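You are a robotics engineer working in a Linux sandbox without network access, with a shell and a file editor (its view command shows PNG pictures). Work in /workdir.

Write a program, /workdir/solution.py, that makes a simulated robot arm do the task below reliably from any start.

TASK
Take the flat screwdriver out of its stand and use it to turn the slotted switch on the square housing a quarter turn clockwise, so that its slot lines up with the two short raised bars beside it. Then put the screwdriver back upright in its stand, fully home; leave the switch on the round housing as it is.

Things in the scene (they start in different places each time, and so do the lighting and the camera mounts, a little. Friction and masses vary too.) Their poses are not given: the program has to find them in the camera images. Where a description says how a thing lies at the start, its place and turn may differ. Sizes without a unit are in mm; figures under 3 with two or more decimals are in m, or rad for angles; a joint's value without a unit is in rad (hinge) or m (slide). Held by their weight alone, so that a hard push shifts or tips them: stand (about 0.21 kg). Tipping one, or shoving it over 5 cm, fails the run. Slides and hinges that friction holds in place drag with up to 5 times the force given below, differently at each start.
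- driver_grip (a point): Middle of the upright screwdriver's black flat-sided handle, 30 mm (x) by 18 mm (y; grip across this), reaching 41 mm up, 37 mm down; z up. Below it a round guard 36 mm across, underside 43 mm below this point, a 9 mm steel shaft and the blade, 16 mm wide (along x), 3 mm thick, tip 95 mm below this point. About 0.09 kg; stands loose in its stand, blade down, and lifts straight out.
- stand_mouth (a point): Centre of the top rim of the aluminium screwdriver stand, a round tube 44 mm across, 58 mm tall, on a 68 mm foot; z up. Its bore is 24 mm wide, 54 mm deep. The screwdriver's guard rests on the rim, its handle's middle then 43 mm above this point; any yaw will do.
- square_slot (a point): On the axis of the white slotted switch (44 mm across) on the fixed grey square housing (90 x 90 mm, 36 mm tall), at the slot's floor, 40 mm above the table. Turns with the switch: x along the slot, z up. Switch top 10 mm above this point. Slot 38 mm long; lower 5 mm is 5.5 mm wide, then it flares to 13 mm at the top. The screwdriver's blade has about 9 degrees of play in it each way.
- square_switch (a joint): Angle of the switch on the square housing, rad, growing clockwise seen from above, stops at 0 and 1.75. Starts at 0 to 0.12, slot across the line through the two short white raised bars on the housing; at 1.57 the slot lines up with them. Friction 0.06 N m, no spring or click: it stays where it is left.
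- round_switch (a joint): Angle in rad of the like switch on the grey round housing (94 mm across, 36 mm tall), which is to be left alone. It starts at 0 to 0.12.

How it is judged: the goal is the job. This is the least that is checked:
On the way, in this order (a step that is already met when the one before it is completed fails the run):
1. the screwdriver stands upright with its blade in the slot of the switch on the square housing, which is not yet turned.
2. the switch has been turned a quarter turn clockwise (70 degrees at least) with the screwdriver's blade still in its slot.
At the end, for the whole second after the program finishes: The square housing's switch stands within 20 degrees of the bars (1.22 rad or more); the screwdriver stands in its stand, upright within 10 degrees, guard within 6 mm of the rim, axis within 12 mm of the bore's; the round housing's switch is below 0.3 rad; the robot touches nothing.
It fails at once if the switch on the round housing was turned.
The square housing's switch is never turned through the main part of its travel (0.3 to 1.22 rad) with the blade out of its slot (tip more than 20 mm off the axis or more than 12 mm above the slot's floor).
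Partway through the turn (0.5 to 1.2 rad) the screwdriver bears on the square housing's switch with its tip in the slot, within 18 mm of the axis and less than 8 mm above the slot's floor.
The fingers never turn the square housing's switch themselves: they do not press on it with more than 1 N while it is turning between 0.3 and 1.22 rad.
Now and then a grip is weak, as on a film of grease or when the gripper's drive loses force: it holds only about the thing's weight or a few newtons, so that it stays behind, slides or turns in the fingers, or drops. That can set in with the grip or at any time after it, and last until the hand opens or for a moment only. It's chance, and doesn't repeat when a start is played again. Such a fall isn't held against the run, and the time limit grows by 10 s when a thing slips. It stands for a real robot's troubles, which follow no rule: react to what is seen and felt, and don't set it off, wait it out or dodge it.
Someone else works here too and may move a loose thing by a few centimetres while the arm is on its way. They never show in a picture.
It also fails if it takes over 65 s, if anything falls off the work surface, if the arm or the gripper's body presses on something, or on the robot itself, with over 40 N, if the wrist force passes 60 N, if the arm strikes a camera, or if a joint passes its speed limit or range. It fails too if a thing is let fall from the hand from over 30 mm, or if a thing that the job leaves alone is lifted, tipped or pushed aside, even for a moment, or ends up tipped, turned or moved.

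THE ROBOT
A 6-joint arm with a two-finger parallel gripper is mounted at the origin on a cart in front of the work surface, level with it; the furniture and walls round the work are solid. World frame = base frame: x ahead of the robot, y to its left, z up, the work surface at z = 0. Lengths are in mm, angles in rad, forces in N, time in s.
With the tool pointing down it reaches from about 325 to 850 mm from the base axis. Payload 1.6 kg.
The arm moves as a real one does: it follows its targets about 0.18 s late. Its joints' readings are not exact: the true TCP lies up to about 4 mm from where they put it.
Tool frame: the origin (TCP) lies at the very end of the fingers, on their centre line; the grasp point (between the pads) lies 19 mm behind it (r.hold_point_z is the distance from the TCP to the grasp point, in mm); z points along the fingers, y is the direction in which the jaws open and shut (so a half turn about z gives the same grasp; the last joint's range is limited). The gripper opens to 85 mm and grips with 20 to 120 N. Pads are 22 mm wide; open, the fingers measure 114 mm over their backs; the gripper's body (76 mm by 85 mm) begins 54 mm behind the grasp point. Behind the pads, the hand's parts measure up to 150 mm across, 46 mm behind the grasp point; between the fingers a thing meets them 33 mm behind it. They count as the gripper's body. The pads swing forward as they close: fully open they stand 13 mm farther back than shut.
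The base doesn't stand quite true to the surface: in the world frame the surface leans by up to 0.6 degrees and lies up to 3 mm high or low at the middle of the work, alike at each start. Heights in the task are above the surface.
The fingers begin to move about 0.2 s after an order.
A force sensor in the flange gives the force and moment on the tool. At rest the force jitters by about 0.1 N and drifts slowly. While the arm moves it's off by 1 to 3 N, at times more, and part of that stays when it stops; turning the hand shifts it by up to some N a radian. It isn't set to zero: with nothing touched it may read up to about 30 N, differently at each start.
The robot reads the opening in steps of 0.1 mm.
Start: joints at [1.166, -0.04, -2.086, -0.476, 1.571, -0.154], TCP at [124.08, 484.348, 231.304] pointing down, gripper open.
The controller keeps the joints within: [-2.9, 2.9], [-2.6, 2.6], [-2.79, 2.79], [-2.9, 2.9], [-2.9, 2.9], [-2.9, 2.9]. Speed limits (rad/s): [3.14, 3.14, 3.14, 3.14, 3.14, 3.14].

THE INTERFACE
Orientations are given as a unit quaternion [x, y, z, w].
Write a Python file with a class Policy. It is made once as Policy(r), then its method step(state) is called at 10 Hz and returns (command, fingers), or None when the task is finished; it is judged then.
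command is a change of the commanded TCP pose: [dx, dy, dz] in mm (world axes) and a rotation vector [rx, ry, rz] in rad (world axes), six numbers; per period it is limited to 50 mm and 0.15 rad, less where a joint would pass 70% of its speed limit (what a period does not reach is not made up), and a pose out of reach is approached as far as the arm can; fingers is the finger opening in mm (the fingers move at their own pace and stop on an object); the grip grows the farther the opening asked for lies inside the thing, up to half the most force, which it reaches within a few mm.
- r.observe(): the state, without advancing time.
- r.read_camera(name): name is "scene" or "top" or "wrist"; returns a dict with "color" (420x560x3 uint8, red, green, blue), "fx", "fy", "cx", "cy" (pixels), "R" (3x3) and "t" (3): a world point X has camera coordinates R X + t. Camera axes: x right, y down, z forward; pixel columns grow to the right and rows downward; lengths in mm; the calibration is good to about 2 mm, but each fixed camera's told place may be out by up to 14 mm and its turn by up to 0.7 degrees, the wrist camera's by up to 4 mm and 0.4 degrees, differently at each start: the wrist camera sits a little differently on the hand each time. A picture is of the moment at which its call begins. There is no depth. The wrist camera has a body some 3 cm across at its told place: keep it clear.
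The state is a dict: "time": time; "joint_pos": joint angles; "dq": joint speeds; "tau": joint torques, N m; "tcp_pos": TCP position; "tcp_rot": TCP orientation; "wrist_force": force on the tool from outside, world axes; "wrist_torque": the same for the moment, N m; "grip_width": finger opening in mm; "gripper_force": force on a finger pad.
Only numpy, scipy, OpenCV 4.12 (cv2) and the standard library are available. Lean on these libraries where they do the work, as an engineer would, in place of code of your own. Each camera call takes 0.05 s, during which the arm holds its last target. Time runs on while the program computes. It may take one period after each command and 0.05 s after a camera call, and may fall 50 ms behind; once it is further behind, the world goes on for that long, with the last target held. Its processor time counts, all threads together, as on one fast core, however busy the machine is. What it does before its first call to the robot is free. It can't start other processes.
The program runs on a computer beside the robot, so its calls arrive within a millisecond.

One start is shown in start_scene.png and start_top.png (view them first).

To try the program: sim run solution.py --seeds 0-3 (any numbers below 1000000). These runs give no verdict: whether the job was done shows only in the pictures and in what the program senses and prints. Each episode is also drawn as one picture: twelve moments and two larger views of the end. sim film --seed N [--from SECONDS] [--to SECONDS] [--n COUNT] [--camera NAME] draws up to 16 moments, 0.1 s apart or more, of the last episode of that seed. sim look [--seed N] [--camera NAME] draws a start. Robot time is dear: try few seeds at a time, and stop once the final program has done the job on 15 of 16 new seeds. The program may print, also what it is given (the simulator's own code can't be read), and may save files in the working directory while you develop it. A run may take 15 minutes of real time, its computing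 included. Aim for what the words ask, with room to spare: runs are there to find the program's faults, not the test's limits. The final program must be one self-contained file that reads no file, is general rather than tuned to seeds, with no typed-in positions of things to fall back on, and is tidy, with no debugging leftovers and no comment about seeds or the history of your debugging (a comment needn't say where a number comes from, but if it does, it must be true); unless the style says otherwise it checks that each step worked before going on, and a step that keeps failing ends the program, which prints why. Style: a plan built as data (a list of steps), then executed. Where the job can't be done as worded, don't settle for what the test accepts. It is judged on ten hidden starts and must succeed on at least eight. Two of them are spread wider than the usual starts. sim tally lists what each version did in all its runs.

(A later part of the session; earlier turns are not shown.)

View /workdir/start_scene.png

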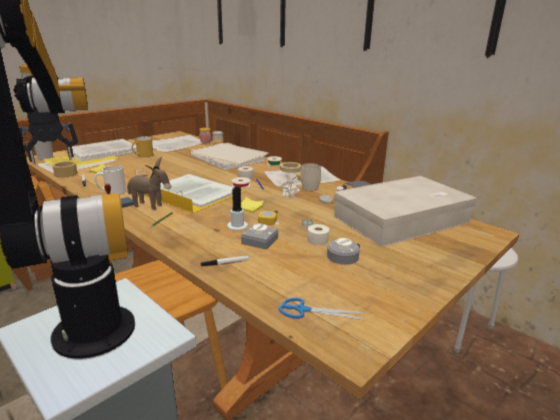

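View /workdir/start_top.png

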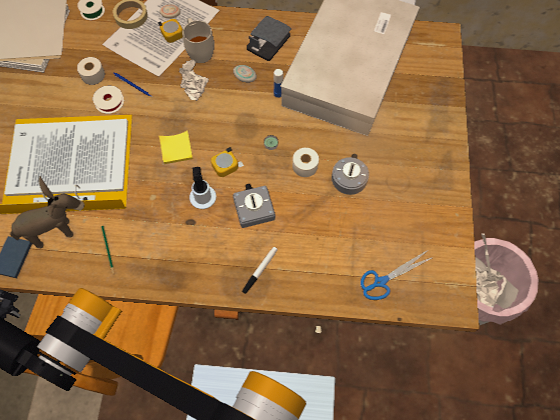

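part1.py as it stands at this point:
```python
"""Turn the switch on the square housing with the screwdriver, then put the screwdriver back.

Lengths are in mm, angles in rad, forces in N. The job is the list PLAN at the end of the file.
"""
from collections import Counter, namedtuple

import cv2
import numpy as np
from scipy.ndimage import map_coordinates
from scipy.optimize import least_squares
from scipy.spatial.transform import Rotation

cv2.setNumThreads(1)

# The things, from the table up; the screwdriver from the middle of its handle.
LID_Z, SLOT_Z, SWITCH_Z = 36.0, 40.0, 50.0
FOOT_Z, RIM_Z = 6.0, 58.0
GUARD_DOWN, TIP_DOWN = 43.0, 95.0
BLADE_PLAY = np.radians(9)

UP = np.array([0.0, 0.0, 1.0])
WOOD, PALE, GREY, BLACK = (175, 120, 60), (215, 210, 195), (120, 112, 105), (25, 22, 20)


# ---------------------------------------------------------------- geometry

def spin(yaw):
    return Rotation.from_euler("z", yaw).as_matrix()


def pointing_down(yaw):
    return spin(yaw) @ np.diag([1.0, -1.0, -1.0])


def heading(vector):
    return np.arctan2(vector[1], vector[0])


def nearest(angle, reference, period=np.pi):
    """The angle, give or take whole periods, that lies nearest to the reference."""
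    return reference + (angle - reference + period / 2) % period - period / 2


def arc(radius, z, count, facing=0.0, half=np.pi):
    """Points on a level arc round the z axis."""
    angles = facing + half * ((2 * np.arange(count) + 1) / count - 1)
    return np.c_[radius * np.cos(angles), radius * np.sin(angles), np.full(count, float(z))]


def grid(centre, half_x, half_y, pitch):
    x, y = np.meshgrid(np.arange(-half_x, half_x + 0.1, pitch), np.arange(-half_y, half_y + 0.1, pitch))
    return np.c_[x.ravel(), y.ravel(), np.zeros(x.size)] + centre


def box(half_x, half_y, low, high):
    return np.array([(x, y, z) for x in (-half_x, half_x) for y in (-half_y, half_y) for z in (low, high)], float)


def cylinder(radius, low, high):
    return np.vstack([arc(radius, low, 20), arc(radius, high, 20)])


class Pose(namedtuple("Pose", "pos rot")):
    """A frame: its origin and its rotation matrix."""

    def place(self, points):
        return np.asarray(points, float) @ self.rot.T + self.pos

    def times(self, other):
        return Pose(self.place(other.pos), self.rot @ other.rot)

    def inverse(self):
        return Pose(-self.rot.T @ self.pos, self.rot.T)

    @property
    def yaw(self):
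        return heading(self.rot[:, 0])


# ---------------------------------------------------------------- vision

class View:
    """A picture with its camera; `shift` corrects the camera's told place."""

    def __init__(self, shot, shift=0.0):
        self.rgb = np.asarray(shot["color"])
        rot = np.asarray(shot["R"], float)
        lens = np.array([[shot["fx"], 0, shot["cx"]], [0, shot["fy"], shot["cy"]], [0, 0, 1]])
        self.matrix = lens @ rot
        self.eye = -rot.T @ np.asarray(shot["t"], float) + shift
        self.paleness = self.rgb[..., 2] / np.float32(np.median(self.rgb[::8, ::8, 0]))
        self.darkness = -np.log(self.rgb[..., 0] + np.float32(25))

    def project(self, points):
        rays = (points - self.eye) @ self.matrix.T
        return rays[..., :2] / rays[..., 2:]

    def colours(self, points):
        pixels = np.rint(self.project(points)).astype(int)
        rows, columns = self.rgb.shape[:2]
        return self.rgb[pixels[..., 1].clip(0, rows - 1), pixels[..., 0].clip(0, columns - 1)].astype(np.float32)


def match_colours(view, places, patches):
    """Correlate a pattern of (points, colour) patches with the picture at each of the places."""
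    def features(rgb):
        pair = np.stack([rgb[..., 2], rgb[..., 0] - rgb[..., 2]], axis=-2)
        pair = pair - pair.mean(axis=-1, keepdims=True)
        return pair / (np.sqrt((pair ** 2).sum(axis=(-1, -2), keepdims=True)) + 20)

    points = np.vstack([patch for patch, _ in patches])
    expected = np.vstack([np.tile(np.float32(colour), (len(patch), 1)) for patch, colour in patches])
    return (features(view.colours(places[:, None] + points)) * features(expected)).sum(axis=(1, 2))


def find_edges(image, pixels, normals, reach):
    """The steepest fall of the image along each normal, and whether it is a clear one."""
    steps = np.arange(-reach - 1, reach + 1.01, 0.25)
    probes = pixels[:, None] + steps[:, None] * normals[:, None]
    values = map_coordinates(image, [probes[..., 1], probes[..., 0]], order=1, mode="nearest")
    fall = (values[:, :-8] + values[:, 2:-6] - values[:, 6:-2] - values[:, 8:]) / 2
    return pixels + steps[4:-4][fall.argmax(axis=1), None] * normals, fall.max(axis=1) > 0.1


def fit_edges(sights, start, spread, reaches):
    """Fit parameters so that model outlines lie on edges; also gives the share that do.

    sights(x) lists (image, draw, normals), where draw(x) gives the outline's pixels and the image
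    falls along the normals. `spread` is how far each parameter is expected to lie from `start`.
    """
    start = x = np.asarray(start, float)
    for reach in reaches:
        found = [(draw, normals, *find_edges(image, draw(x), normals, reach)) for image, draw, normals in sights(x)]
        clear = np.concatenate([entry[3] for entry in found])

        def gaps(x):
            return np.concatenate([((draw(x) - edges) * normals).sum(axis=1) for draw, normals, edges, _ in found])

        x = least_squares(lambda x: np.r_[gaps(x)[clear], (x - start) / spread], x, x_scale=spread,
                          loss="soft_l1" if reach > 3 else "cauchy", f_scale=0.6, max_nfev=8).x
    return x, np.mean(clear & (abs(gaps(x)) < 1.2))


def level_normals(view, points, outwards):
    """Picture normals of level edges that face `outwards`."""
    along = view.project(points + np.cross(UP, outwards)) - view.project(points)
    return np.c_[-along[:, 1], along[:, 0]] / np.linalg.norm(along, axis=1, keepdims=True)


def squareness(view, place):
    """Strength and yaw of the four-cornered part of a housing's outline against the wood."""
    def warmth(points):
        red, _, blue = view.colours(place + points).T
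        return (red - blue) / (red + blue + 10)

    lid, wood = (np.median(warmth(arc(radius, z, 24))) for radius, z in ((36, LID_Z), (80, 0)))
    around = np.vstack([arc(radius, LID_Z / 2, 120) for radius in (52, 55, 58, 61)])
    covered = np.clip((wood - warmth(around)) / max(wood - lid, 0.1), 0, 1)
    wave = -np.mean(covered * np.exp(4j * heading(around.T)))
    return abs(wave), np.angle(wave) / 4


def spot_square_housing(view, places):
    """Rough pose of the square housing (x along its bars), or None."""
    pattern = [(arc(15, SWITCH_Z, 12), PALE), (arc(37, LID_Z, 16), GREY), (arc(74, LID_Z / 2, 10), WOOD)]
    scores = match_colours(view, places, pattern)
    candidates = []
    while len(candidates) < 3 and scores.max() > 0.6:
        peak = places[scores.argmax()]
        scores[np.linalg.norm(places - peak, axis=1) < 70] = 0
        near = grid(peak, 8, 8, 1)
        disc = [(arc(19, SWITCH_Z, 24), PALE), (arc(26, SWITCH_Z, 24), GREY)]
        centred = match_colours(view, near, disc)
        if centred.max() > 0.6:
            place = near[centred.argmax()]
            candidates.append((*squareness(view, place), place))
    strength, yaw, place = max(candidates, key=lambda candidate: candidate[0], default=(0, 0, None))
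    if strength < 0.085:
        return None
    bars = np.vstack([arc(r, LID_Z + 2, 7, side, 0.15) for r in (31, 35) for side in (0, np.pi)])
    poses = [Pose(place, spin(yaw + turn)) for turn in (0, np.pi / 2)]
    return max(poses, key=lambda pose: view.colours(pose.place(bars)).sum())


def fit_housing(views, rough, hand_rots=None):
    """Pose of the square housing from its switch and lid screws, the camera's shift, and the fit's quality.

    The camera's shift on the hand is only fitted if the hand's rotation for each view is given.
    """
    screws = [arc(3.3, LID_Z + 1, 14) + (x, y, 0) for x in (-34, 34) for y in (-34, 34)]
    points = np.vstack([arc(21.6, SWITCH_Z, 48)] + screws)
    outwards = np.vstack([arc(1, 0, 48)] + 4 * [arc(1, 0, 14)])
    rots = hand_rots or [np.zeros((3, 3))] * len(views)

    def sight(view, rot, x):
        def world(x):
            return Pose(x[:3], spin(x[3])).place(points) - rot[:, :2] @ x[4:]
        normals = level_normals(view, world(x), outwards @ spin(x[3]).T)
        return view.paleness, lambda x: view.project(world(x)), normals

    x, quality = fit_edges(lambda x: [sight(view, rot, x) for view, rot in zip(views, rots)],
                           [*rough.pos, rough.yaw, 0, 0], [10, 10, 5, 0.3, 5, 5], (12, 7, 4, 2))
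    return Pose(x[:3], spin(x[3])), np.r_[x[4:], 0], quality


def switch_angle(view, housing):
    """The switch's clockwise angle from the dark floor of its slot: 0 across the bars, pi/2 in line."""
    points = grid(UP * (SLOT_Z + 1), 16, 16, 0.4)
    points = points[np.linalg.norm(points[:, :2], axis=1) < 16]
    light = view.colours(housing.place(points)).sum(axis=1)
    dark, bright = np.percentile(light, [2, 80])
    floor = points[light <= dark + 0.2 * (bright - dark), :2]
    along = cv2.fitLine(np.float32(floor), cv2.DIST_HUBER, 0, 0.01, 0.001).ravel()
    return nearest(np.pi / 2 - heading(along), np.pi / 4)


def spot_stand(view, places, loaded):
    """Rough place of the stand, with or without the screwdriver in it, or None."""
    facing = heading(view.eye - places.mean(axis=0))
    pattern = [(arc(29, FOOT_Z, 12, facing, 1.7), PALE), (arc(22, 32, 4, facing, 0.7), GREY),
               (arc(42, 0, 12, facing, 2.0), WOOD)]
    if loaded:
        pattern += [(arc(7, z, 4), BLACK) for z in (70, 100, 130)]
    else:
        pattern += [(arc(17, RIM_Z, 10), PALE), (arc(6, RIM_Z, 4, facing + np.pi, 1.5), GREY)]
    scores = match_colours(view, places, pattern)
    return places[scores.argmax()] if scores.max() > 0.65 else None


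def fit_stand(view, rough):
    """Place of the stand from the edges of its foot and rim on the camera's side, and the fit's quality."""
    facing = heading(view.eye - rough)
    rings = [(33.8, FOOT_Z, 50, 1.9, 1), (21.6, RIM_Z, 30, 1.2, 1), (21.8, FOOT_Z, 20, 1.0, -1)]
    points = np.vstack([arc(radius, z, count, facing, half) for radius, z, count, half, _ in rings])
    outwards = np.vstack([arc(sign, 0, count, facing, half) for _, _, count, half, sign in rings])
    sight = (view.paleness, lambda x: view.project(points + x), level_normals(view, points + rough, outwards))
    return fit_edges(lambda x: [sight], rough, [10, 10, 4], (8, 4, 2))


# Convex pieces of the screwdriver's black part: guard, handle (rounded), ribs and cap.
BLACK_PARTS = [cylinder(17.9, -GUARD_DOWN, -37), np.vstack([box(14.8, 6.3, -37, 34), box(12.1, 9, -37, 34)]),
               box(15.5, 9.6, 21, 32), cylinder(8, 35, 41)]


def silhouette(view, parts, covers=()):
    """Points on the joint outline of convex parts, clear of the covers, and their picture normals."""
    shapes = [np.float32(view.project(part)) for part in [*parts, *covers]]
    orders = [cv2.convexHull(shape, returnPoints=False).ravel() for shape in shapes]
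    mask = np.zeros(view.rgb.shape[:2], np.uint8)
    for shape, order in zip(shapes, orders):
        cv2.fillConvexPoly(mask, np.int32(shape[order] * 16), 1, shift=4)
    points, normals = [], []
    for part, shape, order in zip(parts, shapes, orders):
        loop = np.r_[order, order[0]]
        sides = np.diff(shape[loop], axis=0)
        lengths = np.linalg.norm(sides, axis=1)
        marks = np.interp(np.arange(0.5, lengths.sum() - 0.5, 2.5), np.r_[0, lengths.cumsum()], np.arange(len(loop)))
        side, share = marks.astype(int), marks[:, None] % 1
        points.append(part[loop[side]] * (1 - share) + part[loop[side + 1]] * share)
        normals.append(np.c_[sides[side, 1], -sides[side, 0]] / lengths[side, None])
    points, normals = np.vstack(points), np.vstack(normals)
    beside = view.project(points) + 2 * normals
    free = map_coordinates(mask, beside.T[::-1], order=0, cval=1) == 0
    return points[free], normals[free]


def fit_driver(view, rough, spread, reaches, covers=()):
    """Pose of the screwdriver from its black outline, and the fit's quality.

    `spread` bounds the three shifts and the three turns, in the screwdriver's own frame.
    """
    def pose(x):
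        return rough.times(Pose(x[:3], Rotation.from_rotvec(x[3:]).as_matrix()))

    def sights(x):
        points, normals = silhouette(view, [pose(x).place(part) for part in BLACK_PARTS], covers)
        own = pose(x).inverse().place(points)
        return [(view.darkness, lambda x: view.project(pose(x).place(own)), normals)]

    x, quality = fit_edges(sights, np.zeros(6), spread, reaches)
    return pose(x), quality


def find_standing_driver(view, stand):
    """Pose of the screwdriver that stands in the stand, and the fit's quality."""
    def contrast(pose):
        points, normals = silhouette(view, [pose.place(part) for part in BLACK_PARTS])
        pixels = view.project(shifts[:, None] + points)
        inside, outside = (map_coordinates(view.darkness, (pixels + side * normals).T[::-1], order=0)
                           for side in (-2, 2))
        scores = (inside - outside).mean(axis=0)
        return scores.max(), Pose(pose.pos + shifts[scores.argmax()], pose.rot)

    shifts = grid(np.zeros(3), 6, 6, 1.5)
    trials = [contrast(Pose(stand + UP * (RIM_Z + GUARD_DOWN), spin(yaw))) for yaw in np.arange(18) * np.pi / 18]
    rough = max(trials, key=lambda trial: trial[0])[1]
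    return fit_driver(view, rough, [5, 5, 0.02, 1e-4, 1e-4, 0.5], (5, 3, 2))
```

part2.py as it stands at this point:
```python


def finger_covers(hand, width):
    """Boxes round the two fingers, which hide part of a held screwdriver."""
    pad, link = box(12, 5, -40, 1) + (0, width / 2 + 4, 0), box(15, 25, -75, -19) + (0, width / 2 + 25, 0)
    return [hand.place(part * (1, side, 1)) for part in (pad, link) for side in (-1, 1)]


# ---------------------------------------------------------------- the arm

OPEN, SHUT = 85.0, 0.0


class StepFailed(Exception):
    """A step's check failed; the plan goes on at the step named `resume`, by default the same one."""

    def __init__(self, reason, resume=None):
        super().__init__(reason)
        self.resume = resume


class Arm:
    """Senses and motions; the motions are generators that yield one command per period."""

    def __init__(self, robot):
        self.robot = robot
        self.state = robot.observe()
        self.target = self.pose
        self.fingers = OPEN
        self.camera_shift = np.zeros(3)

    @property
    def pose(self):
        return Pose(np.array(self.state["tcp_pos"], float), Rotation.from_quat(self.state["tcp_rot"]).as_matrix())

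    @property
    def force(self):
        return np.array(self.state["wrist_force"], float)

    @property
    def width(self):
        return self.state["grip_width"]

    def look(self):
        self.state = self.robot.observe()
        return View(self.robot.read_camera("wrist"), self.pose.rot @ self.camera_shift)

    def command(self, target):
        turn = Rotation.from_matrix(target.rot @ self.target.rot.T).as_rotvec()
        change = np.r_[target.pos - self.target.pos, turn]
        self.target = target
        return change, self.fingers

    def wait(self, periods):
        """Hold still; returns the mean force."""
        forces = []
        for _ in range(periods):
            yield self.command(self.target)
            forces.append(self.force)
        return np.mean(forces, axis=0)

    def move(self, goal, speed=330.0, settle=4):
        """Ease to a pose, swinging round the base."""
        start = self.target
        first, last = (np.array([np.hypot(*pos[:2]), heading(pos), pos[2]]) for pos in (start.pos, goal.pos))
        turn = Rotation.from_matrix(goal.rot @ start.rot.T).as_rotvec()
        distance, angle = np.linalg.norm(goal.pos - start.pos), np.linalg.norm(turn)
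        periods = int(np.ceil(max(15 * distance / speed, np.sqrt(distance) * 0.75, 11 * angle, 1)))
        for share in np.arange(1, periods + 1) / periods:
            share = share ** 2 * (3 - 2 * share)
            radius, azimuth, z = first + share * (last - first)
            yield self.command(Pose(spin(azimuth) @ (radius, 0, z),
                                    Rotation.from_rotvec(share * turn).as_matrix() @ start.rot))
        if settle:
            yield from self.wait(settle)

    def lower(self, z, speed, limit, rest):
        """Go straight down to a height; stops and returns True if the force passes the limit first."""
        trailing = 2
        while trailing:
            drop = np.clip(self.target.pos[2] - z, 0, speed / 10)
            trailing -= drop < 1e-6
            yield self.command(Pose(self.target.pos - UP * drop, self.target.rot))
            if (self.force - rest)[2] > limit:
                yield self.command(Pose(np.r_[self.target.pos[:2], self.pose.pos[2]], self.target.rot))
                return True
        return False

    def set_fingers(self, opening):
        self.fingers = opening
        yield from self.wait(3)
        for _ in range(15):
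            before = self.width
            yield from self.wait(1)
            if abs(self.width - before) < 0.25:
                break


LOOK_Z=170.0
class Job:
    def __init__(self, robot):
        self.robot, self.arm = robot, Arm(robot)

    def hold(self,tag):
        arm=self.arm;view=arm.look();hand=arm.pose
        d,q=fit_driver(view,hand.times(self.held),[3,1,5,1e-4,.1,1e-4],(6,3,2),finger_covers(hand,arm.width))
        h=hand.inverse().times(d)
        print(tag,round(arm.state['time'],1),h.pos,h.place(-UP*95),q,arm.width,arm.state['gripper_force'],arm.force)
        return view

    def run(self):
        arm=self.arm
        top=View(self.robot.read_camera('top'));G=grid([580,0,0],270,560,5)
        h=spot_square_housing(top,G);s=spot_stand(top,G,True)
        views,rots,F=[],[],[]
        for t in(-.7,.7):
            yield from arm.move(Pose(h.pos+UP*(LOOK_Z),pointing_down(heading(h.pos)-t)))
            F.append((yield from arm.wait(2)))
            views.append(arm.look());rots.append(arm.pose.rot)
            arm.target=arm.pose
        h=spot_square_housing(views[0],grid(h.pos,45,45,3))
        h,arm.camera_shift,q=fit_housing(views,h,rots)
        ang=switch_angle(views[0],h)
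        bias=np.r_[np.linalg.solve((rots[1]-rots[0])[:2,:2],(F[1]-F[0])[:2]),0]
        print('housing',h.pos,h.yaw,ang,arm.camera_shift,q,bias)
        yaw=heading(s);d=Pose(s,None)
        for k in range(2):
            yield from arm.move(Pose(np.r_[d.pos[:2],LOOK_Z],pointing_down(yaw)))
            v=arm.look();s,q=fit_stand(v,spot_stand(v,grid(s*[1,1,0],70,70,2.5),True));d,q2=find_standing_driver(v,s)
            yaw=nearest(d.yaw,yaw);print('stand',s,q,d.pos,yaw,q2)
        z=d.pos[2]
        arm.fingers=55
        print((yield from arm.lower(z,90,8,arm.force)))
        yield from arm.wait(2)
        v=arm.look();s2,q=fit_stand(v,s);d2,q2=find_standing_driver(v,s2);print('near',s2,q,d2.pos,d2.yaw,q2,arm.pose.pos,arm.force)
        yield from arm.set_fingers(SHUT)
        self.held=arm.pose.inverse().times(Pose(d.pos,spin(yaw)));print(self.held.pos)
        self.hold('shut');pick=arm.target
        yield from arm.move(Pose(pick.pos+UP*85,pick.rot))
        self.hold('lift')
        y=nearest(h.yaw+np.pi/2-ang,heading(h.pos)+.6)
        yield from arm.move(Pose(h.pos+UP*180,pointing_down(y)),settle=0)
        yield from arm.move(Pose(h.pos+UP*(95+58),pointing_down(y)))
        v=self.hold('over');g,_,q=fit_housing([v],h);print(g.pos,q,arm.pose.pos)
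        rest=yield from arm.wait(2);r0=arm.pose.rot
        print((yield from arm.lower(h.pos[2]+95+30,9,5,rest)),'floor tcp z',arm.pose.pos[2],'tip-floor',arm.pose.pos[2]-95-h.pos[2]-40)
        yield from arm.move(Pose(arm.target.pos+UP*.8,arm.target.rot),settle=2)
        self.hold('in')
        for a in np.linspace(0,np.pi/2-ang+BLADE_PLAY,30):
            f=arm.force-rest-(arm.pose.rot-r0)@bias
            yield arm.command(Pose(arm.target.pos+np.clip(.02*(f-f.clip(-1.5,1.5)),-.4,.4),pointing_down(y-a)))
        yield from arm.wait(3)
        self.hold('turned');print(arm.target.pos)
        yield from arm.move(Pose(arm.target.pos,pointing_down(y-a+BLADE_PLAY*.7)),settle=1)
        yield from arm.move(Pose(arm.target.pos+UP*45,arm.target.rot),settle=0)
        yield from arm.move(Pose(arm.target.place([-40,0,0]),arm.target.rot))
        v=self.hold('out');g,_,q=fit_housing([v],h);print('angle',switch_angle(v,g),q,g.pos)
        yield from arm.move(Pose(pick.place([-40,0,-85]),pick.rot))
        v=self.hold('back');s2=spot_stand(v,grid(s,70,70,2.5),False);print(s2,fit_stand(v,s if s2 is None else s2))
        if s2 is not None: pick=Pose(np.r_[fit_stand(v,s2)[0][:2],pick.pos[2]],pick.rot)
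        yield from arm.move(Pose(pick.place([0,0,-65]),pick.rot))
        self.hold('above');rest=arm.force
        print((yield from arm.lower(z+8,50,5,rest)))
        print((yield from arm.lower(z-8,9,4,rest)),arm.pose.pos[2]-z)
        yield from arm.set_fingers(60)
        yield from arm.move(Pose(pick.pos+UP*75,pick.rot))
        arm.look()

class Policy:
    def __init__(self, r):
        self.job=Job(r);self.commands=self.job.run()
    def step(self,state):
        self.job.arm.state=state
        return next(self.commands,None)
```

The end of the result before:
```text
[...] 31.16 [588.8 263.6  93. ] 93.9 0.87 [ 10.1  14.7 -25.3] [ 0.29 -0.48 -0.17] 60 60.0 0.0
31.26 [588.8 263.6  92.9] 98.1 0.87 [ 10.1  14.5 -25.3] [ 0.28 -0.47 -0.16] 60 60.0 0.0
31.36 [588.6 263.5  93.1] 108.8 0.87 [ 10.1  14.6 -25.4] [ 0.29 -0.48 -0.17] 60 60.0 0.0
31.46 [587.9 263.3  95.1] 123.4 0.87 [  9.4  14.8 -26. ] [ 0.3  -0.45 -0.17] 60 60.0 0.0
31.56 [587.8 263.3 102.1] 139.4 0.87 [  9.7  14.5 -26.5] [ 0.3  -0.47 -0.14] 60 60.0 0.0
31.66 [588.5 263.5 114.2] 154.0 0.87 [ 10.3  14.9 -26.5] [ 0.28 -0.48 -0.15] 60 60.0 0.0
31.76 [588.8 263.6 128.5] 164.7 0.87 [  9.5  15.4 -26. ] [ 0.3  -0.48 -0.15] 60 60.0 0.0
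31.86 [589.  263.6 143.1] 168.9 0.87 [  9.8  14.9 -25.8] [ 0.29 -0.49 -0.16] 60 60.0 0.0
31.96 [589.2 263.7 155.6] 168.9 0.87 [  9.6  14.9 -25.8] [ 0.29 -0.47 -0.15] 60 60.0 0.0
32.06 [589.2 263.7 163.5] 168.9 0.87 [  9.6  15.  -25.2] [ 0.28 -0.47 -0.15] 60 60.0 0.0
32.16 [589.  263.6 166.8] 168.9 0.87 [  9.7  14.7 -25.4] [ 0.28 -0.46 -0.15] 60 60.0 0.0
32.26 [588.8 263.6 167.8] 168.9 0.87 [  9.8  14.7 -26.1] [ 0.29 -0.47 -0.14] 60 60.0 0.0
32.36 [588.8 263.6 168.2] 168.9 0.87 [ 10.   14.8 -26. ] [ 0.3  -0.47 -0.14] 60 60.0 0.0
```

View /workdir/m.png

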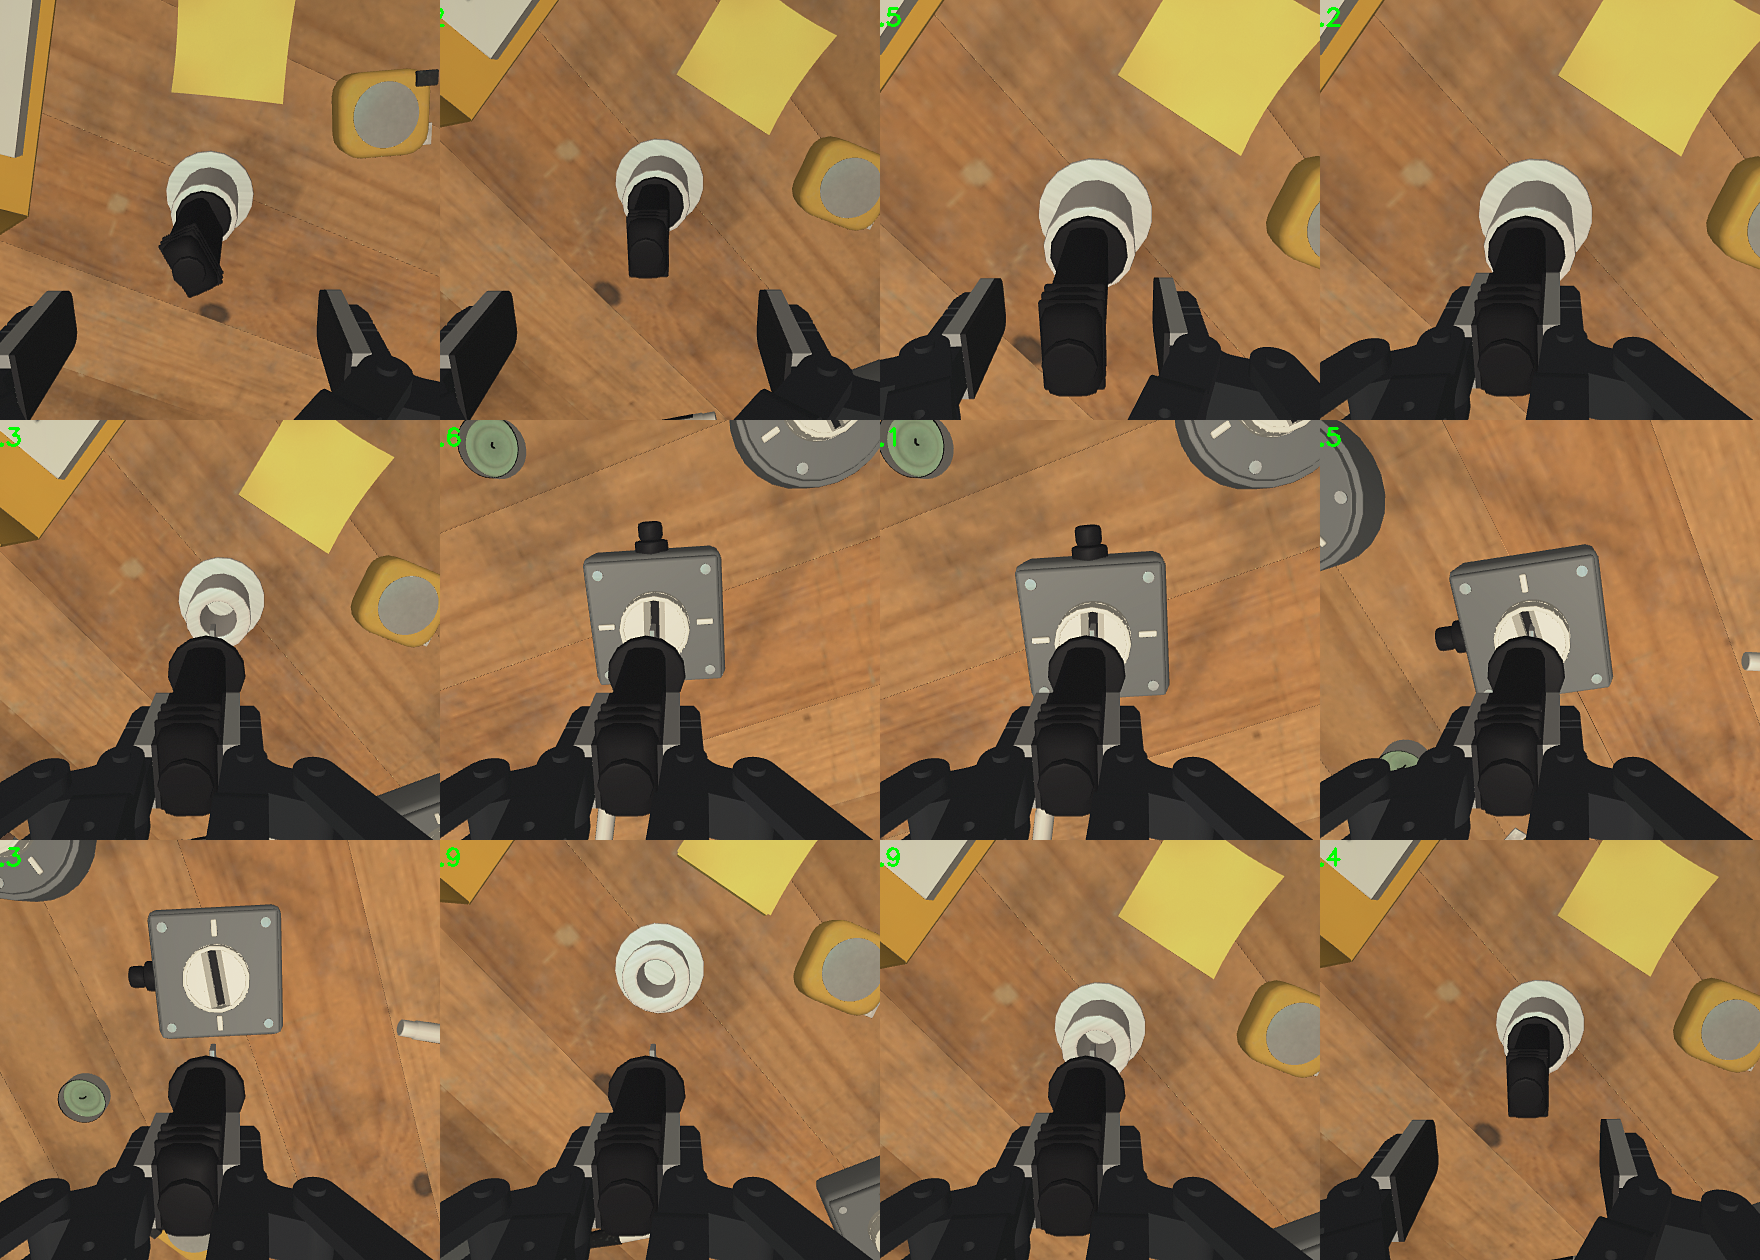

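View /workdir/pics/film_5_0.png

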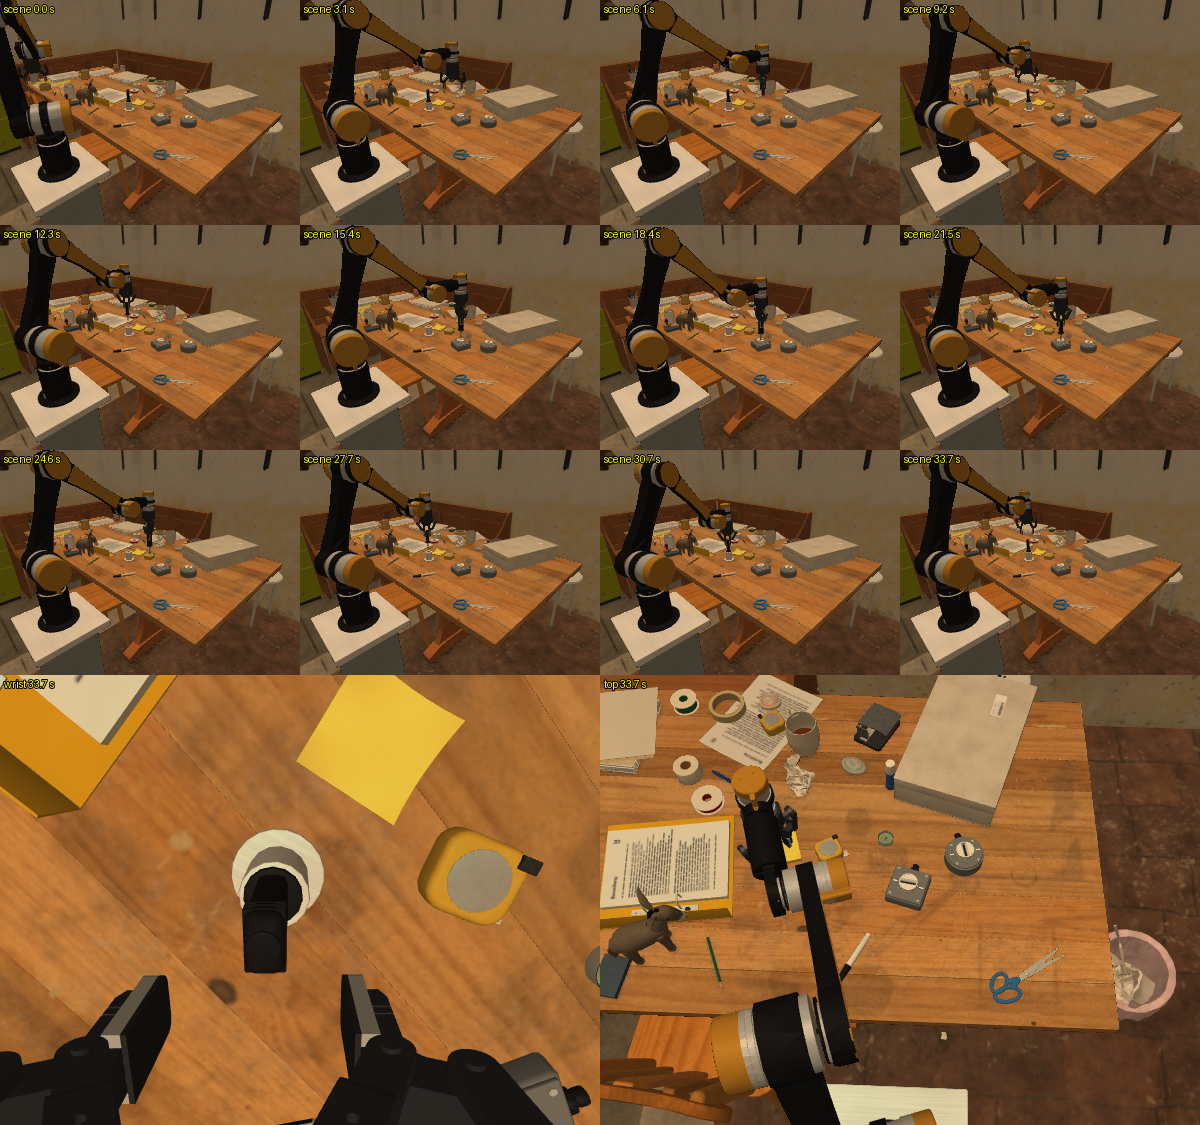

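```bash
cd /workdir; python3 - <<'E'
s=open('part1.py').read()
s=s.replace("[(33.8, FOOT_Z, 50, 1.9, 1), (21.6, RIM_Z, 30, 1.2, 1), (21.8, FOOT_Z, 20, 1.0, -1)]","[(33.4, FOOT_Z, 50, 1.9, 1), (21.4, RIM_Z, 30, 1.2, 1), (21.6, FOOT_Z, 20, 1.0, -1)]")
s=s.replace('''    pattern = [(arc(29, FOOT_Z, 12, facing, 1.7), PALE), (arc(22, 32, 4, facing, 0.7), GREY),
               (arc(42, 0, 12, facing, 2.0), WOOD)]
    if loaded:
        pattern += [(arc(7, z, 4), BLACK) for z in (70, 100, 130)]
    else:
        pattern += [(arc(17, RIM_Z, 10), PALE), (arc(6, RIM_Z, 4, facing + np.pi, 1.5), GREY)]
''','''    pattern = [(arc(29, FOOT_Z, 12, facing, 1.7), PALE), (arc(41, 0, 12, facing, 2.0), WOOD)]
    if loaded:
        pattern += [(arc(22, 32, 4, facing, 0.7), GREY)] + [(arc(7, z, 4), BLACK) for z in (70, 100, 130)]
    else:
        pattern += [(arc(17, RIM_Z, 8, facing, 2.0), PALE)]
''')
s=s.replace('''def spot_stand''','''def switch_angle_past_blade(view, housing):
    """The switch's angle from the end of the slot that shows on the camera's side of the blade."""
    facing = heading(housing.inverse().place(view.eye))
    spokes = np.stack([arc(radius, SLOT_Z + 1, 120, facing, 1.2) for radius in np.arange(11, 15.5, 0.5)])
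    light = view.colours(housing.place(spokes)).sum(axis=(0, 2))
    floor = spokes[0, light <= light.min() + 0.25 * np.ptp(light)]
    return nearest(np.pi / 2 - heading(np.median(floor, axis=0)), np.pi / 4)


def spot_stand''')
a=s.index('def find_standing_driver')
s=s[:a]+'''def best_outline(view, poses, shifts, covers=()):
    """Of the screwdriver poses, each with each shift, the one that is darkest inside its outline."""
    def contrast(pose):
        points, normals = silhouette(view, [pose.place(part) for part in BLACK_PARTS], covers)
        pixels = view.project(shifts[:, None] + points)
        inside, outside = (map_coordinates(view.darkness, (pixels + side * normals).T[::-1], order=0, mode="nearest")
                           for side in (-2, 2))
        scores = (inside - outside).sum(axis=0) / (len(points) + 10)
        return scores.max(), Pose(pose.pos + shifts[scores.argmax()], pose.rot)

    return max(map(contrast, poses), key=lambda trial: trial[0])[1]


def find_standing_driver(view, stand):
    """Pose of the screwdriver that stands in the stand, and the fit's quality."""
    poses = [Pose(stand + UP * (RIM_Z + GUARD_DOWN), spin(yaw)) for yaw in np.arange(18) * np.pi / 18]
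    rough = best_outline(view, poses, grid(0, 7.5, 7.5, 1.5))
    return fit_driver(view, rough, [5, 5, 0.02, 1e-4, 1e-4, 0.5], (5, 3, 2))


def find_held_driver(view, hand, width, last):
    """Pose in the hand of the screwdriver, which can slide and swing between the pads, and the fit's quality."""
    pad, link = box(12, 5, -40, 1) + (0, width / 2 + 4, 0), box(15, 25, -75, -19) + (0, width / 2 + 25, 0)
    fingers = [hand.place(part * (1, side, 1)) for part in (pad, link) for side in (-1, 1)]
    spread = [3, 1, 5, 1e-4, 0.1, 1e-4]
    pose, quality = fit_driver(view, hand.times(last), spread, (5, 3, 2), fingers)
    if quality < 0.8:
        poses = [hand.times(Pose(UP * slide, Rotation.from_euler("y", swing).as_matrix() @ GRIP.rot))
                 for slide in (0, 10, 20, 30) for swing in np.linspace(-0.45, 0.45, 7)]
        rough = best_outline(view, poses, grid(0, 9, 6, 1.5)[:, [0, 2, 1]] @ hand.rot.T, fingers)
        pose, quality = max((pose, quality), fit_driver(view, rough, spread, (5, 3, 2), fingers), key=lambda fit: fit[1])
    return hand.inverse().times(pose), quality
'''
s=s.replace('''# ---------------------------------------------------------------- vision''','''# The screwdriver in the hand, and equally the hand on the screwdriver: fingertips at the handle's middle.
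GRIP = Pose(np.zeros(3), pointing_down(0))


# ---------------------------------------------------------------- vision''')
open('part1.py','w').write(s)
E
cat > part2.py <<'E'


# ---------------------------------------------------------------- the arm

OPEN, AJAR, SHUT = 85.0, 32.0, 0.0


class Arm:
    """Senses and motions; the motions are generators that yield one command per period."""

    def __init__(self, robot):
        self.robot = robot
        self.state = robot.observe()
        self.target = self.pose
        self.fingers = OPEN
        self.camera_shift = np.zeros(3)
        self.turning_bias = np.zeros(3)

    @property
    def pose(self):
        return Pose(np.array(self.state["tcp_pos"], float), Rotation.from_quat(self.state["tcp_rot"]).as_matrix())

    @property
    def force(self):
        """The wrist force, less the part of the sensor's offset that turns with the hand."""
        return self.state["wrist_force"] - self.pose.rot @ self.turning_bias

    @property
    def width(self):
        return self.state["grip_width"]

    def look(self):
        self.state = self.robot.observe()
        return View(self.robot.read_camera("wrist"), self.pose.rot @ self.camera_shift)

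    def command(self, target):
        turn = Rotation.from_matrix(target.rot @ self.target.rot.T).as_rotvec()
        change = np.r_[target.pos - self.target.pos, turn]
        self.target = target
        return change, self.fingers

    def wait(self, periods):
        """Hold still; returns the mean force."""
        forces = [self.force]
        for _ in range(periods):
            yield self.command(self.target)
            forces.append(self.force)
        return np.mean(forces, axis=0)

    def move(self, goal, speed=400.0, settle=4):
        """Ease to a pose, swinging round the base."""
        start = self.target
        first, last = (np.array([np.hypot(*pos[:2]), heading(pos), pos[2]]) for pos in (start.pos, goal.pos))
        # Turns are counted from the hand facing outwards, which keeps the last joint within its range.
        turns = [Rotation.from_matrix(pointing_down(heading(pose.pos)).T @ pose.rot).as_rotvec() for pose in (start, goal)]
        distance = np.linalg.norm(goal.pos - start.pos)
        angle = max(np.linalg.norm(turns[1] - turns[0] - UP * swing) for swing in (0, last[1] - first[1]))
        periods = int(np.ceil(max(15 * distance / speed, 0.75 * np.sqrt(distance), 10.5 * angle, 1)))
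        for share in np.arange(1, periods + 1) / periods:
            share = share ** 2 * (3 - 2 * share)
            radius, azimuth, z = first + share * (last - first)
            turn = Rotation.from_rotvec(turns[0] + share * (turns[1] - turns[0])).as_matrix()
            yield self.command(Pose(spin(azimuth) @ (radius, 0, z), pointing_down(azimuth) @ turn))
        yield from self.wait(settle)

    def rise(self, height, speed=400.0, settle=4):
        yield from self.move(Pose(self.target.pos + UP * max(height, 0), self.target.rot), speed, settle)

    def lower(self, depth, speed, limit, rest):
        """Go straight down; stops and returns True if the push back passes the limit first."""
        bottom, trailing = self.target.pos[2] - depth, 2
        while trailing:
            drop = np.clip(self.target.pos[2] - bottom, 0, speed / 10)
            trailing -= drop < 1e-6
            yield self.command(Pose(self.target.pos - UP * drop, self.target.rot))
            if (self.force - rest)[2] > limit:
                yield self.command(Pose(np.r_[self.target.pos[:2], self.pose.pos[2]], self.target.rot))
                return True
        return False

    def set_fingers(self, opening):
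        self.fingers = opening
        yield from self.wait(3)
        for _ in range(15):
            before = self.width
            yield from self.wait(1)
            if abs(self.width - before) < 0.7:
                break


# ---------------------------------------------------------------- the job

LOOK_Z = 170.0         # height of the empty hand over things, clear of the standing screwdriver
CARRY_Z = 100.0        # height of the carried blade's tip
TIP = -UP * TIP_DOWN
FIRM_GRIP = 30.0       # least pad force of a sound grip
REACH = grid((580, 0, 0), 270, 560, 5)


class StepFailed(Exception):
    """A step's check failed."""


class DriverLost(StepFailed):
    """The screwdriver is neither in the hand nor known to be in its stand."""


def check(condition, reason, failure=StepFailed):
    if not condition:
        raise failure(reason)


def watched(motion, watch):
    """Run a motion, calling `watch` after each period."""
    for command in motion:
        yield command
        watch()


class Job:
    """What is known of the scene, and the plan's steps as generators of commands."""

    def __init__(self, robot):
        self.robot, self.arm = robot, Arm(robot)
        self.housing = self.stand = self.driver = self.angle = None
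        self.held = None         # the screwdriver's pose in the hand
        self.held_seen = None    # the same as the camera saw it then
        self.slipped = False

    def report(self, text):
        print(f"{self.arm.state['time']:5.1f} s  {text}")

    @property
    def switch_is_turned(self):
        return abs(self.angle - np.pi / 2) < 0.15

    # The screwdriver in the hand

    @property
    def tip(self):
        return self.arm.pose.times(self.held).place(TIP)

    def hand_for(self, tip, yaw):
        """The hand pose that holds the screwdriver upright with its tip at a place."""
        return Pose(tip - TIP, spin(yaw)).times(self.held.inverse())

    def feel_grip(self):
        check(self.arm.width > 12, "the screwdriver is not between the fingers", DriverLost)
        self.slipped |= self.arm.state["gripper_force"] < FIRM_GRIP

    def inspect_grip(self):
        """Take a picture, and note where the screwdriver now is if it has moved in the fingers."""
        view = self.arm.look()
        self.feel_grip()
        seen, quality = find_held_driver(view, self.arm.pose, self.arm.width, self.held_seen)
        moved = np.linalg.norm(seen.place(TIP) - self.held_seen.place(TIP))
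        if moved > 3 and quality > 0.6:
            self.report(f"the screwdriver moved {moved:.0f} mm in the fingers")
            self.held = self.held_seen = seen
            self.slipped = True
        return view

    def require_sound_grip(self):
        self.inspect_grip()
        check(not self.slipped, "the grip is slipping")

    def close_on(self, driver):
        """Close the fingers on the screwdriver, which the pads then centre between them."""
        arm = self.arm
        yield from arm.set_fingers(SHUT)
        self.slipped = False
        self.feel_grip()
        self.held = Pose(arm.pose.inverse().place(driver.pos) * (1, 0, 1), GRIP.rot)
        self.held_seen, _ = find_held_driver(arm.look(), arm.pose, arm.width, self.held)

    def regrip_in_slot(self):
        """Loosen the fingers round the screwdriver while it stands on the slot's floor, and grip afresh."""
        self.report("gripping afresh in the slot")
        driver = Pose(self.housing.place(UP * SLOT_Z) - TIP, spin(self.arm.target.yaw))
        yield from self.arm.set_fingers(AJAR)
        yield from self.arm.move(driver.times(GRIP), settle=1)
        yield from self.close_on(driver)

    def locate_stand(self, view, loaded):
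        """Update the stand's place from a wrist picture; returns whether it was seen."""
        rough = spot_stand(view, grid(self.stand, 90, 90, 2.5), loaded)
        if rough is None:
            return False
        place, quality = fit_stand(view, rough)
        if quality > 0.55:
            self.stand = place
        return quality > 0.55

    # The steps

    def survey(self):
        """Find the things roughly with the top camera."""
        yield from self.arm.wait(1)
        view = View(self.robot.read_camera("top"))
        self.housing, self.stand = spot_square_housing(view, REACH), spot_stand(view, REACH, loaded=True)
        check(self.housing is not None, "no square housing in sight")
        check(self.stand is not None, "no stand with a screwdriver in sight")

    def measure_switch(self):
        """Look at the switch at two turns of the hand, which also shows the camera's and force sensor's offsets."""
        arm, place = self.arm, self.housing.pos
        arm.camera_shift, arm.turning_bias = np.zeros(3), np.zeros(3)
        views, rots, forces = [], [], []
        for turn in (0.7, -0.7):
            yield from arm.move(Pose(place + UP * LOOK_Z, pointing_down(heading(place) + turn)), speed=550)
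            forces.append((yield from arm.wait(2)))
            views.append(arm.look())
            rots.append(arm.pose.rot)
        arm.target = arm.pose    # at rest the reading shows where the controller's target truly is
        rough = spot_square_housing(views[0], grid(place, 51, 51, 3))
        check(rough is not None, "the housing under the hand is not square")
        housing, shift, quality = fit_housing(views, rough, rots)
        check(quality > 0.65, "the square housing's switch and screws are not clear")
        self.housing, arm.camera_shift = housing, shift
        arm.turning_bias[:2] = np.linalg.solve((rots[1] - rots[0])[:2, :2], (forces[1] - forces[0])[:2])
        views[0].eye += rots[0] @ shift
        self.angle = switch_angle(views[0], housing)
        self.report(f"switch at {housing.pos.round(1)}, angle {self.angle:.2f} rad")

    def align_with_driver(self):
        """Hover over the screwdriver until a fresh picture shows the hand lined up with it."""
        arm = self.arm
        arm.fingers = OPEN
        yield from arm.rise(LOOK_Z - 5 - arm.target.pos[2], settle=0)
        place = self.stand
        yaw = heading(place) if self.driver is None else self.driver.yaw
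        for _ in range(5):
            yield from arm.move(Pose(np.r_[place[:2], LOOK_Z], pointing_down(yaw)), speed=550)
            view = arm.look()
            check(self.locate_stand(view, loaded=True), "the screwdriver is not in its stand", DriverLost)
            driver, quality = find_standing_driver(view, self.stand)
            check(quality > 0.55, "the screwdriver's handle is not clear")
            new_yaw = nearest(driver.yaw, np.clip(yaw, heading(place) - 0.4, heading(place) + 0.4))
            self.driver = Pose(driver.pos, spin(new_yaw))
            if np.linalg.norm((driver.pos - place)[:2]) < 5 and abs(new_yaw - yaw) < 0.15:
                return
            place, yaw = driver.pos, new_yaw
        raise StepFailed("the screwdriver keeps moving")

    def grasp(self):
        arm, hand = self.arm, self.driver.times(GRIP)
        arm.fingers, rest = 60.0, arm.force
        yield from arm.move(Pose(np.r_[hand.pos[:2], LOOK_Z], hand.rot), settle=0)
        blocked = yield from arm.lower(LOOK_Z - hand.pos[2], 90, 6, rest)
        check(not blocked, "the fingers met something on the way down")
        yield from arm.wait(2)
        before = self.stand
        seen = self.locate_stand(arm.look(), loaded=True)
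        check(seen and np.linalg.norm((self.stand - before)[:2]) < 3, "the stand has moved")
        yield from self.close_on(self.driver)
        if self.slipped or arm.width > 20:
            yield from arm.set_fingers(60.0)
            raise StepFailed("the grip is weak or askew")

    def lift_from_stand(self):
        yield from self.arm.rise(CARRY_Z - self.tip[2], settle=3)
        self.require_sound_grip()

    def carry_to_switch(self):
        """Bring the blade over the slot, the way round that leaves the wrist room for the turn."""
        to_go = np.pi / 2 - self.angle
        yaw = nearest(self.housing.yaw + to_go, heading(self.housing.pos) + 0.4 * to_go)
        goal = self.hand_for(self.housing.place(UP * CARRY_Z), yaw)
        yield from watched(self.arm.move(goal, settle=1), self.feel_grip)

    def insert_blade(self):
        arm, floor = self.arm, self.housing.place(UP * SLOT_Z)
        yaw = nearest(self.housing.yaw + np.pi / 2 - self.angle, arm.target.yaw)
        self.inspect_grip()
        for _ in range(2):
            aimed_with = self.held
            yield from arm.move(self.hand_for(floor + UP * np.clip(self.tip[2] - floor[2], 0, 15), yaw))
            self.inspect_grip()
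            if self.held is aimed_with:
                break
        yield from arm.lower(self.tip[2] - floor[2] + 5, 12, 4, arm.force)
        self.inspect_grip()
        height = self.tip[2] - floor[2]
        if height > 4:
            yield from arm.rise(20)
            view = self.inspect_grip()
            self.housing = fit_housing([view], self.housing)[0]
            self.angle = switch_angle_past_blade(view, self.housing)
            raise StepFailed(f"the blade stopped {height:.0f} mm above the slot's floor")
        self.report(f"blade in the slot, tip {height:+.1f} mm from the floor's estimated height")

    def twist(self, angle, rest):
        """Turn the screwdriver clockwise about its tip, giving way to side forces; stops if the grip weakens."""
        arm = self.arm
        periods = int(np.ceil(abs(angle) / 0.07))
        for rot in [spin(-angle / periods)] * periods + [np.eye(3)] * 3:
            push = arm.force - rest
            check(np.linalg.norm(push) < 35, "the blade binds in the slot")
            give = np.clip(0.03 * (push - push.clip((-1.5, -1.5, 0), (1.5, 1.5, 10))), -0.4, 0.4)
            tip = arm.target.times(self.held).place(TIP)
            yield arm.command(Pose(tip + rot @ (arm.target.pos - tip) + give, rot @ arm.target.rot))
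            self.feel_grip()
            if self.slipped and angle > 0:
                break

    def turn_switch(self):
        """Turn until the slot is seen in line with the bars, then take the load off the blade."""
        arm = self.arm
        for _ in range(5):
            if self.slipped:
                yield from self.ease_blade()
                yield from self.regrip_in_slot()
            error = np.pi / 2 - self.angle
            if abs(error) < 0.05:
                break
            slack = max(BLADE_PLAY + 0.05 - np.sign(error) * self.blade_lead(), 0)
            yield from self.twist(error + np.sign(error) * slack, self.rest)
            self.angle = switch_angle_past_blade(self.inspect_grip(), self.housing)
            self.report(f"switch turned to {self.angle:.2f} rad")
        yield from self.ease_blade()

    def blade_lead(self):
        """How far the hand is turned clockwise of the slot."""
        return nearest(self.housing.yaw + np.pi / 2 - self.angle - self.arm.target.yaw, 0)

    def ease_blade(self):
        """Turn the blade back to the middle of its play."""
        target = self.arm.target
        goal = self.hand_for(target.times(self.held).place(TIP), target.yaw + self.blade_lead())
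        yield from self.arm.move(goal, settle=1)

    def lift_from_slot(self):
        yield from watched(self.arm.rise(20, speed=60, settle=1), self.require_sound_grip)
        yield from self.arm.rise(CARRY_Z - SLOT_Z - 20, settle=3)

    def check_switch(self):
        view = self.inspect_grip()
        self.angle = switch_angle_past_blade(view, fit_housing([view], self.housing)[0])
        self.report(f"switch left at {self.angle:.2f} rad")
        check(self.switch_is_turned, "the slot is not in line with the bars")
        yield from ()

    def carry_to_stand(self):
        """Find the stand from a little aside, where the screwdriver does not hide it, then line up over the bore."""
        arm = self.arm
        yaw = heading(self.stand) + np.clip(nearest(arm.target.yaw - heading(self.stand), 0, 2 * np.pi), -1.9, 1.9)
        aside = self.stand + spin(yaw) @ (-25, 0, CARRY_Z)
        yield from watched(arm.move(self.hand_for(aside, yaw), settle=3), self.feel_grip)
        for _ in range(5):
            check(self.locate_stand(self.inspect_grip(), loaded=False), "the empty stand is not in sight")
            if np.linalg.norm((self.tip - self.stand)[:2]) < 2:
                return
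            yield from arm.move(self.hand_for(self.stand + UP * (RIM_Z + 18), yaw))
        raise StepFailed("the blade does not come to rest over the bore")

    def seat_driver(self):
        arm, rest = self.arm, self.arm.force
        home = self.stand[2] + RIM_Z + GUARD_DOWN - TIP_DOWN
        for gap, speed in ((46, 45), (7, 80), (-5, 12)):
            if (yield from arm.lower(arm.target.times(self.held).place(TIP)[2] - home - gap, speed, 4, rest)):
                break
        self.inspect_grip()
        gap = self.tip[2] - home
        if gap > 6:
            yield from arm.rise(CARRY_Z - self.tip[2], settle=0)
            raise StepFailed(f"the screwdriver stopped {gap:.0f} mm short of home")

    def release(self):
        arm = self.arm
        yield from arm.set_fingers(60.0)
        yield from arm.rise(LOOK_Z - arm.target.pos[2])
        view = arm.look()
        check(self.locate_stand(view, loaded=True), "the screwdriver is not in its stand", DriverLost)
        driver, quality = find_standing_driver(view, self.stand)
        self.driver = Pose(driver.pos, spin(nearest(driver.yaw, arm.target.yaw)))
        check(quality > 0.55, "the screwdriver does not stand upright and fully home")
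        check(self.switch_is_turned, "the switch is still to be turned")
        self.report(f"screwdriver home, {np.linalg.norm((driver.pos - self.stand)[:2]):.1f} mm off the bore's axis")

    def recover(self):
        self.arm.fingers = OPEN
        yield from self.arm.wait(6)
        yield from self.arm.rise(230 - self.arm.target.pos[2])
        self.robot.read_camera("top")
        check(self.locate_stand(self.arm.look(), loaded=True), "lost")


# ---------------------------------------------------------------- the plan

Step = namedtuple("Step", "action on_failure")

PLAN = [
    Step(Job.survey, Job.survey),
    Step(Job.measure_switch, Job.measure_switch),
    Step(Job.align_with_driver, Job.align_with_driver),
    Step(Job.grasp, Job.align_with_driver),
    Step(Job.lift_from_stand, Job.carry_to_stand),
    Step(Job.carry_to_switch, Job.carry_to_switch),
    Step(Job.insert_blade, Job.insert_blade),
    Step(Job.turn_switch, Job.lift_from_slot),
    Step(Job.lift_from_slot, Job.insert_blade),
    Step(Job.check_switch, Job.carry_to_switch),
    Step(Job.carry_to_stand, Job.carry_to_stand),
    Step(Job.seat_driver, Job.carry_to_stand),
    Step(Job.release, Job.align_with_driver),
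]
MOST_FAILURES = 4


def execute(plan, job):
    actions, failures, index = [step.action for step in plan], Counter(), 0
    while index < len(plan):
        step = plan[index]
        try:
            yield from step.action(job)
            index += 1
        except StepFailed as failure:
            job.report(f"{step.action.__name__} failed: {failure}")
            failures[step] += 1
            if failures[step] >= MOST_FAILURES:
                job.report("giving up")
                return
            index = actions.index(step.on_failure)
            if isinstance(failure, DriverLost):
                yield from job.recover()
                index = 2
    job.report("done")


class Policy:
    def __init__(self, r):
        self.job = Job(r)
        self.commands = execute(PLAN, self.job)

    def step(self, state):
        self.job.arm.state = state
        return next(self.commands, None)
E
python3 - <<'E'
s=open('/workdir/part2.py').read()
s=s.replace("        yield from arm.lower(self.tip[2] - floor[2] + 5, 12, 4, arm.force)","        self.rest = arm.force\n        yield from arm.lower(self.tip[2] - floor[2] + 5, 12, 4, self.rest)")
s=s.replace("        self.slipped = False\n\n    def report","        self.slipped = False\n        self.rest = None         # the wrist force before the blade touched the switch\n\n    def report")
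s=s.replace("def twist(self, angle, rest)","def twist(self, angle)").replace("push = arm.force - rest","push = arm.force - self.rest").replace("slack, self.rest)","slack)")
open('/workdir/part2.py','w').write(s)
E
cat part1.py part2.py devtail.py > dev.py; sim run dev.py --seeds 2-7
```

```text
seed 2: ran (28.47 s, 0.17 s of it while the program computed)
  peaks (forces smoothed over 0.04 s; joint_speed as a share of its limit): {'wrist_N': 8.84, 'joint_speed': 0.44}
  printed:
      5.0 s  switch at [503.6  55.   -1. ], angle 0.08 rad
     14.8 s  blade in the slot, tip -1.2 mm from the floor's estimated height
     17.6 s  switch turned to 1.49 rad
     18.2 s  switch turned to 1.57 rad
     20.4 s  switch left at 1.61 rad
     27.1 s  screwdriver home, 2.2 mm off the bore's axis
     27.1 s  done
    log 18723
seed 3: ran (31.96 s, 0.16 s of it while the program computed)
  peaks (forces smoothed over 0.04 s; joint_speed as a share of its limit): {'wrist_N': 9.69, 'joint_speed': 0.44}
  printed:
      5.2 s  switch at [ 484.  -163.3    2.4], angle 0.08 rad
     17.3 s  blade in the slot, tip -1.7 mm from the floor's estimated height
     20.1 s  switch turned to 1.48 rad
     20.7 s  switch turned to 1.57 rad
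     22.9 s  switch left at 1.56 rad
     30.6 s  screwdriver home, 1.7 mm off the bore's axis
     30.6 s  done
    log 42383
seed 4: ran (30.07 s, 0.17 s of it while the program computed)
  peaks (forces smoothed over 0.04 s; joint_speed as a share of its limit): {'wrist_N': 8.55, 'joint_speed': 0.44}
  printed:
      5.0 s  switch at [526.   26.6  -3.6], angle 0.11 rad
     16.1 s  blade in the slot, tip -2.4 mm from the floor's estimated height
     18.8 s  switch turned to 1.50 rad
     19.4 s  switch turned to 1.58 rad
     21.5 s  switch left at 1.60 rad
     28.7 s  screwdriver home, 1.5 mm off the bore's axis
     28.7 s  done
    log 12714
seed 5: ran (30.97 s, 0.17 s of it while the program computed)
  peaks (forces smoothed over 0.04 s; joint_speed as a share of its limit): {'wrist_N': 10.41, 'joint_speed': 0.44}
  printed:
      5.6 s  switch at [ 559.2 -276.5    0.5], angle 0.06 rad
     16.5 s  blade in the slot, tip -1.0 mm from the floor's estimated height
     19.3 s  switch turned to 1.48 rad
     19.9 s  switch turned to 1.56 rad
     22.1 s  switch left at 1.60 rad
     29.6 s  screwdriver home, 1.9 mm off the bore's axis
     29.6 s  done
    log 23197
seed 6: ran (29.24 s, 0.09 s of it while the program computed)
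  peaks (forces smoothed over 0.04 s; joint_speed as a share of its limit): {'wrist_N': 13.02, 'joint_speed': 0.44}
  printed:
      4.9 s  switch at [457.3  -3.1   3.2], angle 0.02 rad
     16.1 s  blade in the slot, tip -0.2 mm from the floor's estimated height
     19.0 s  switch turned to 1.55 rad
     21.2 s  switch left at 1.55 rad
     27.9 s  screwdriver home, 1.8 mm off the bore's axis
     27.9 s  done
    log 65506
seed 7: ran (31.02 s, 0.07 s of it while the program computed)
  peaks (forces smoothed over 0.04 s; joint_speed as a share of its limit): {'wrist_N': 11.08, 'joint_speed': 0.44}
  printed:
      5.5 s  switch at [ 595.1 -281.     2.7], angle 0.09 rad
     17.0 s  blade in the slot, tip -1.1 mm from the floor's estimated height
     19.8 s  switch turned to 1.52 rad
     22.0 s  switch left at 1.51 rad
     29.7 s  screwdriver home, 2.1 mm off the bore's axis
     29.7 s  done
    log 15070
seed 2 drawn, picture: /workdir/pics/film_11_2.png
seed 3 drawn, picture: /workdir/pics/film_11_3.png
seed 4 drawn, picture: /workdir/pics/film_11_4.png
seed 5 drawn, picture: /workdir/pics/film_11_5.png
seed 6 drawn, picture: /workdir/pics/film_11_6.png
seed 7 drawn, picture: /workdir/pics/film_11_7.png
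6 run
```

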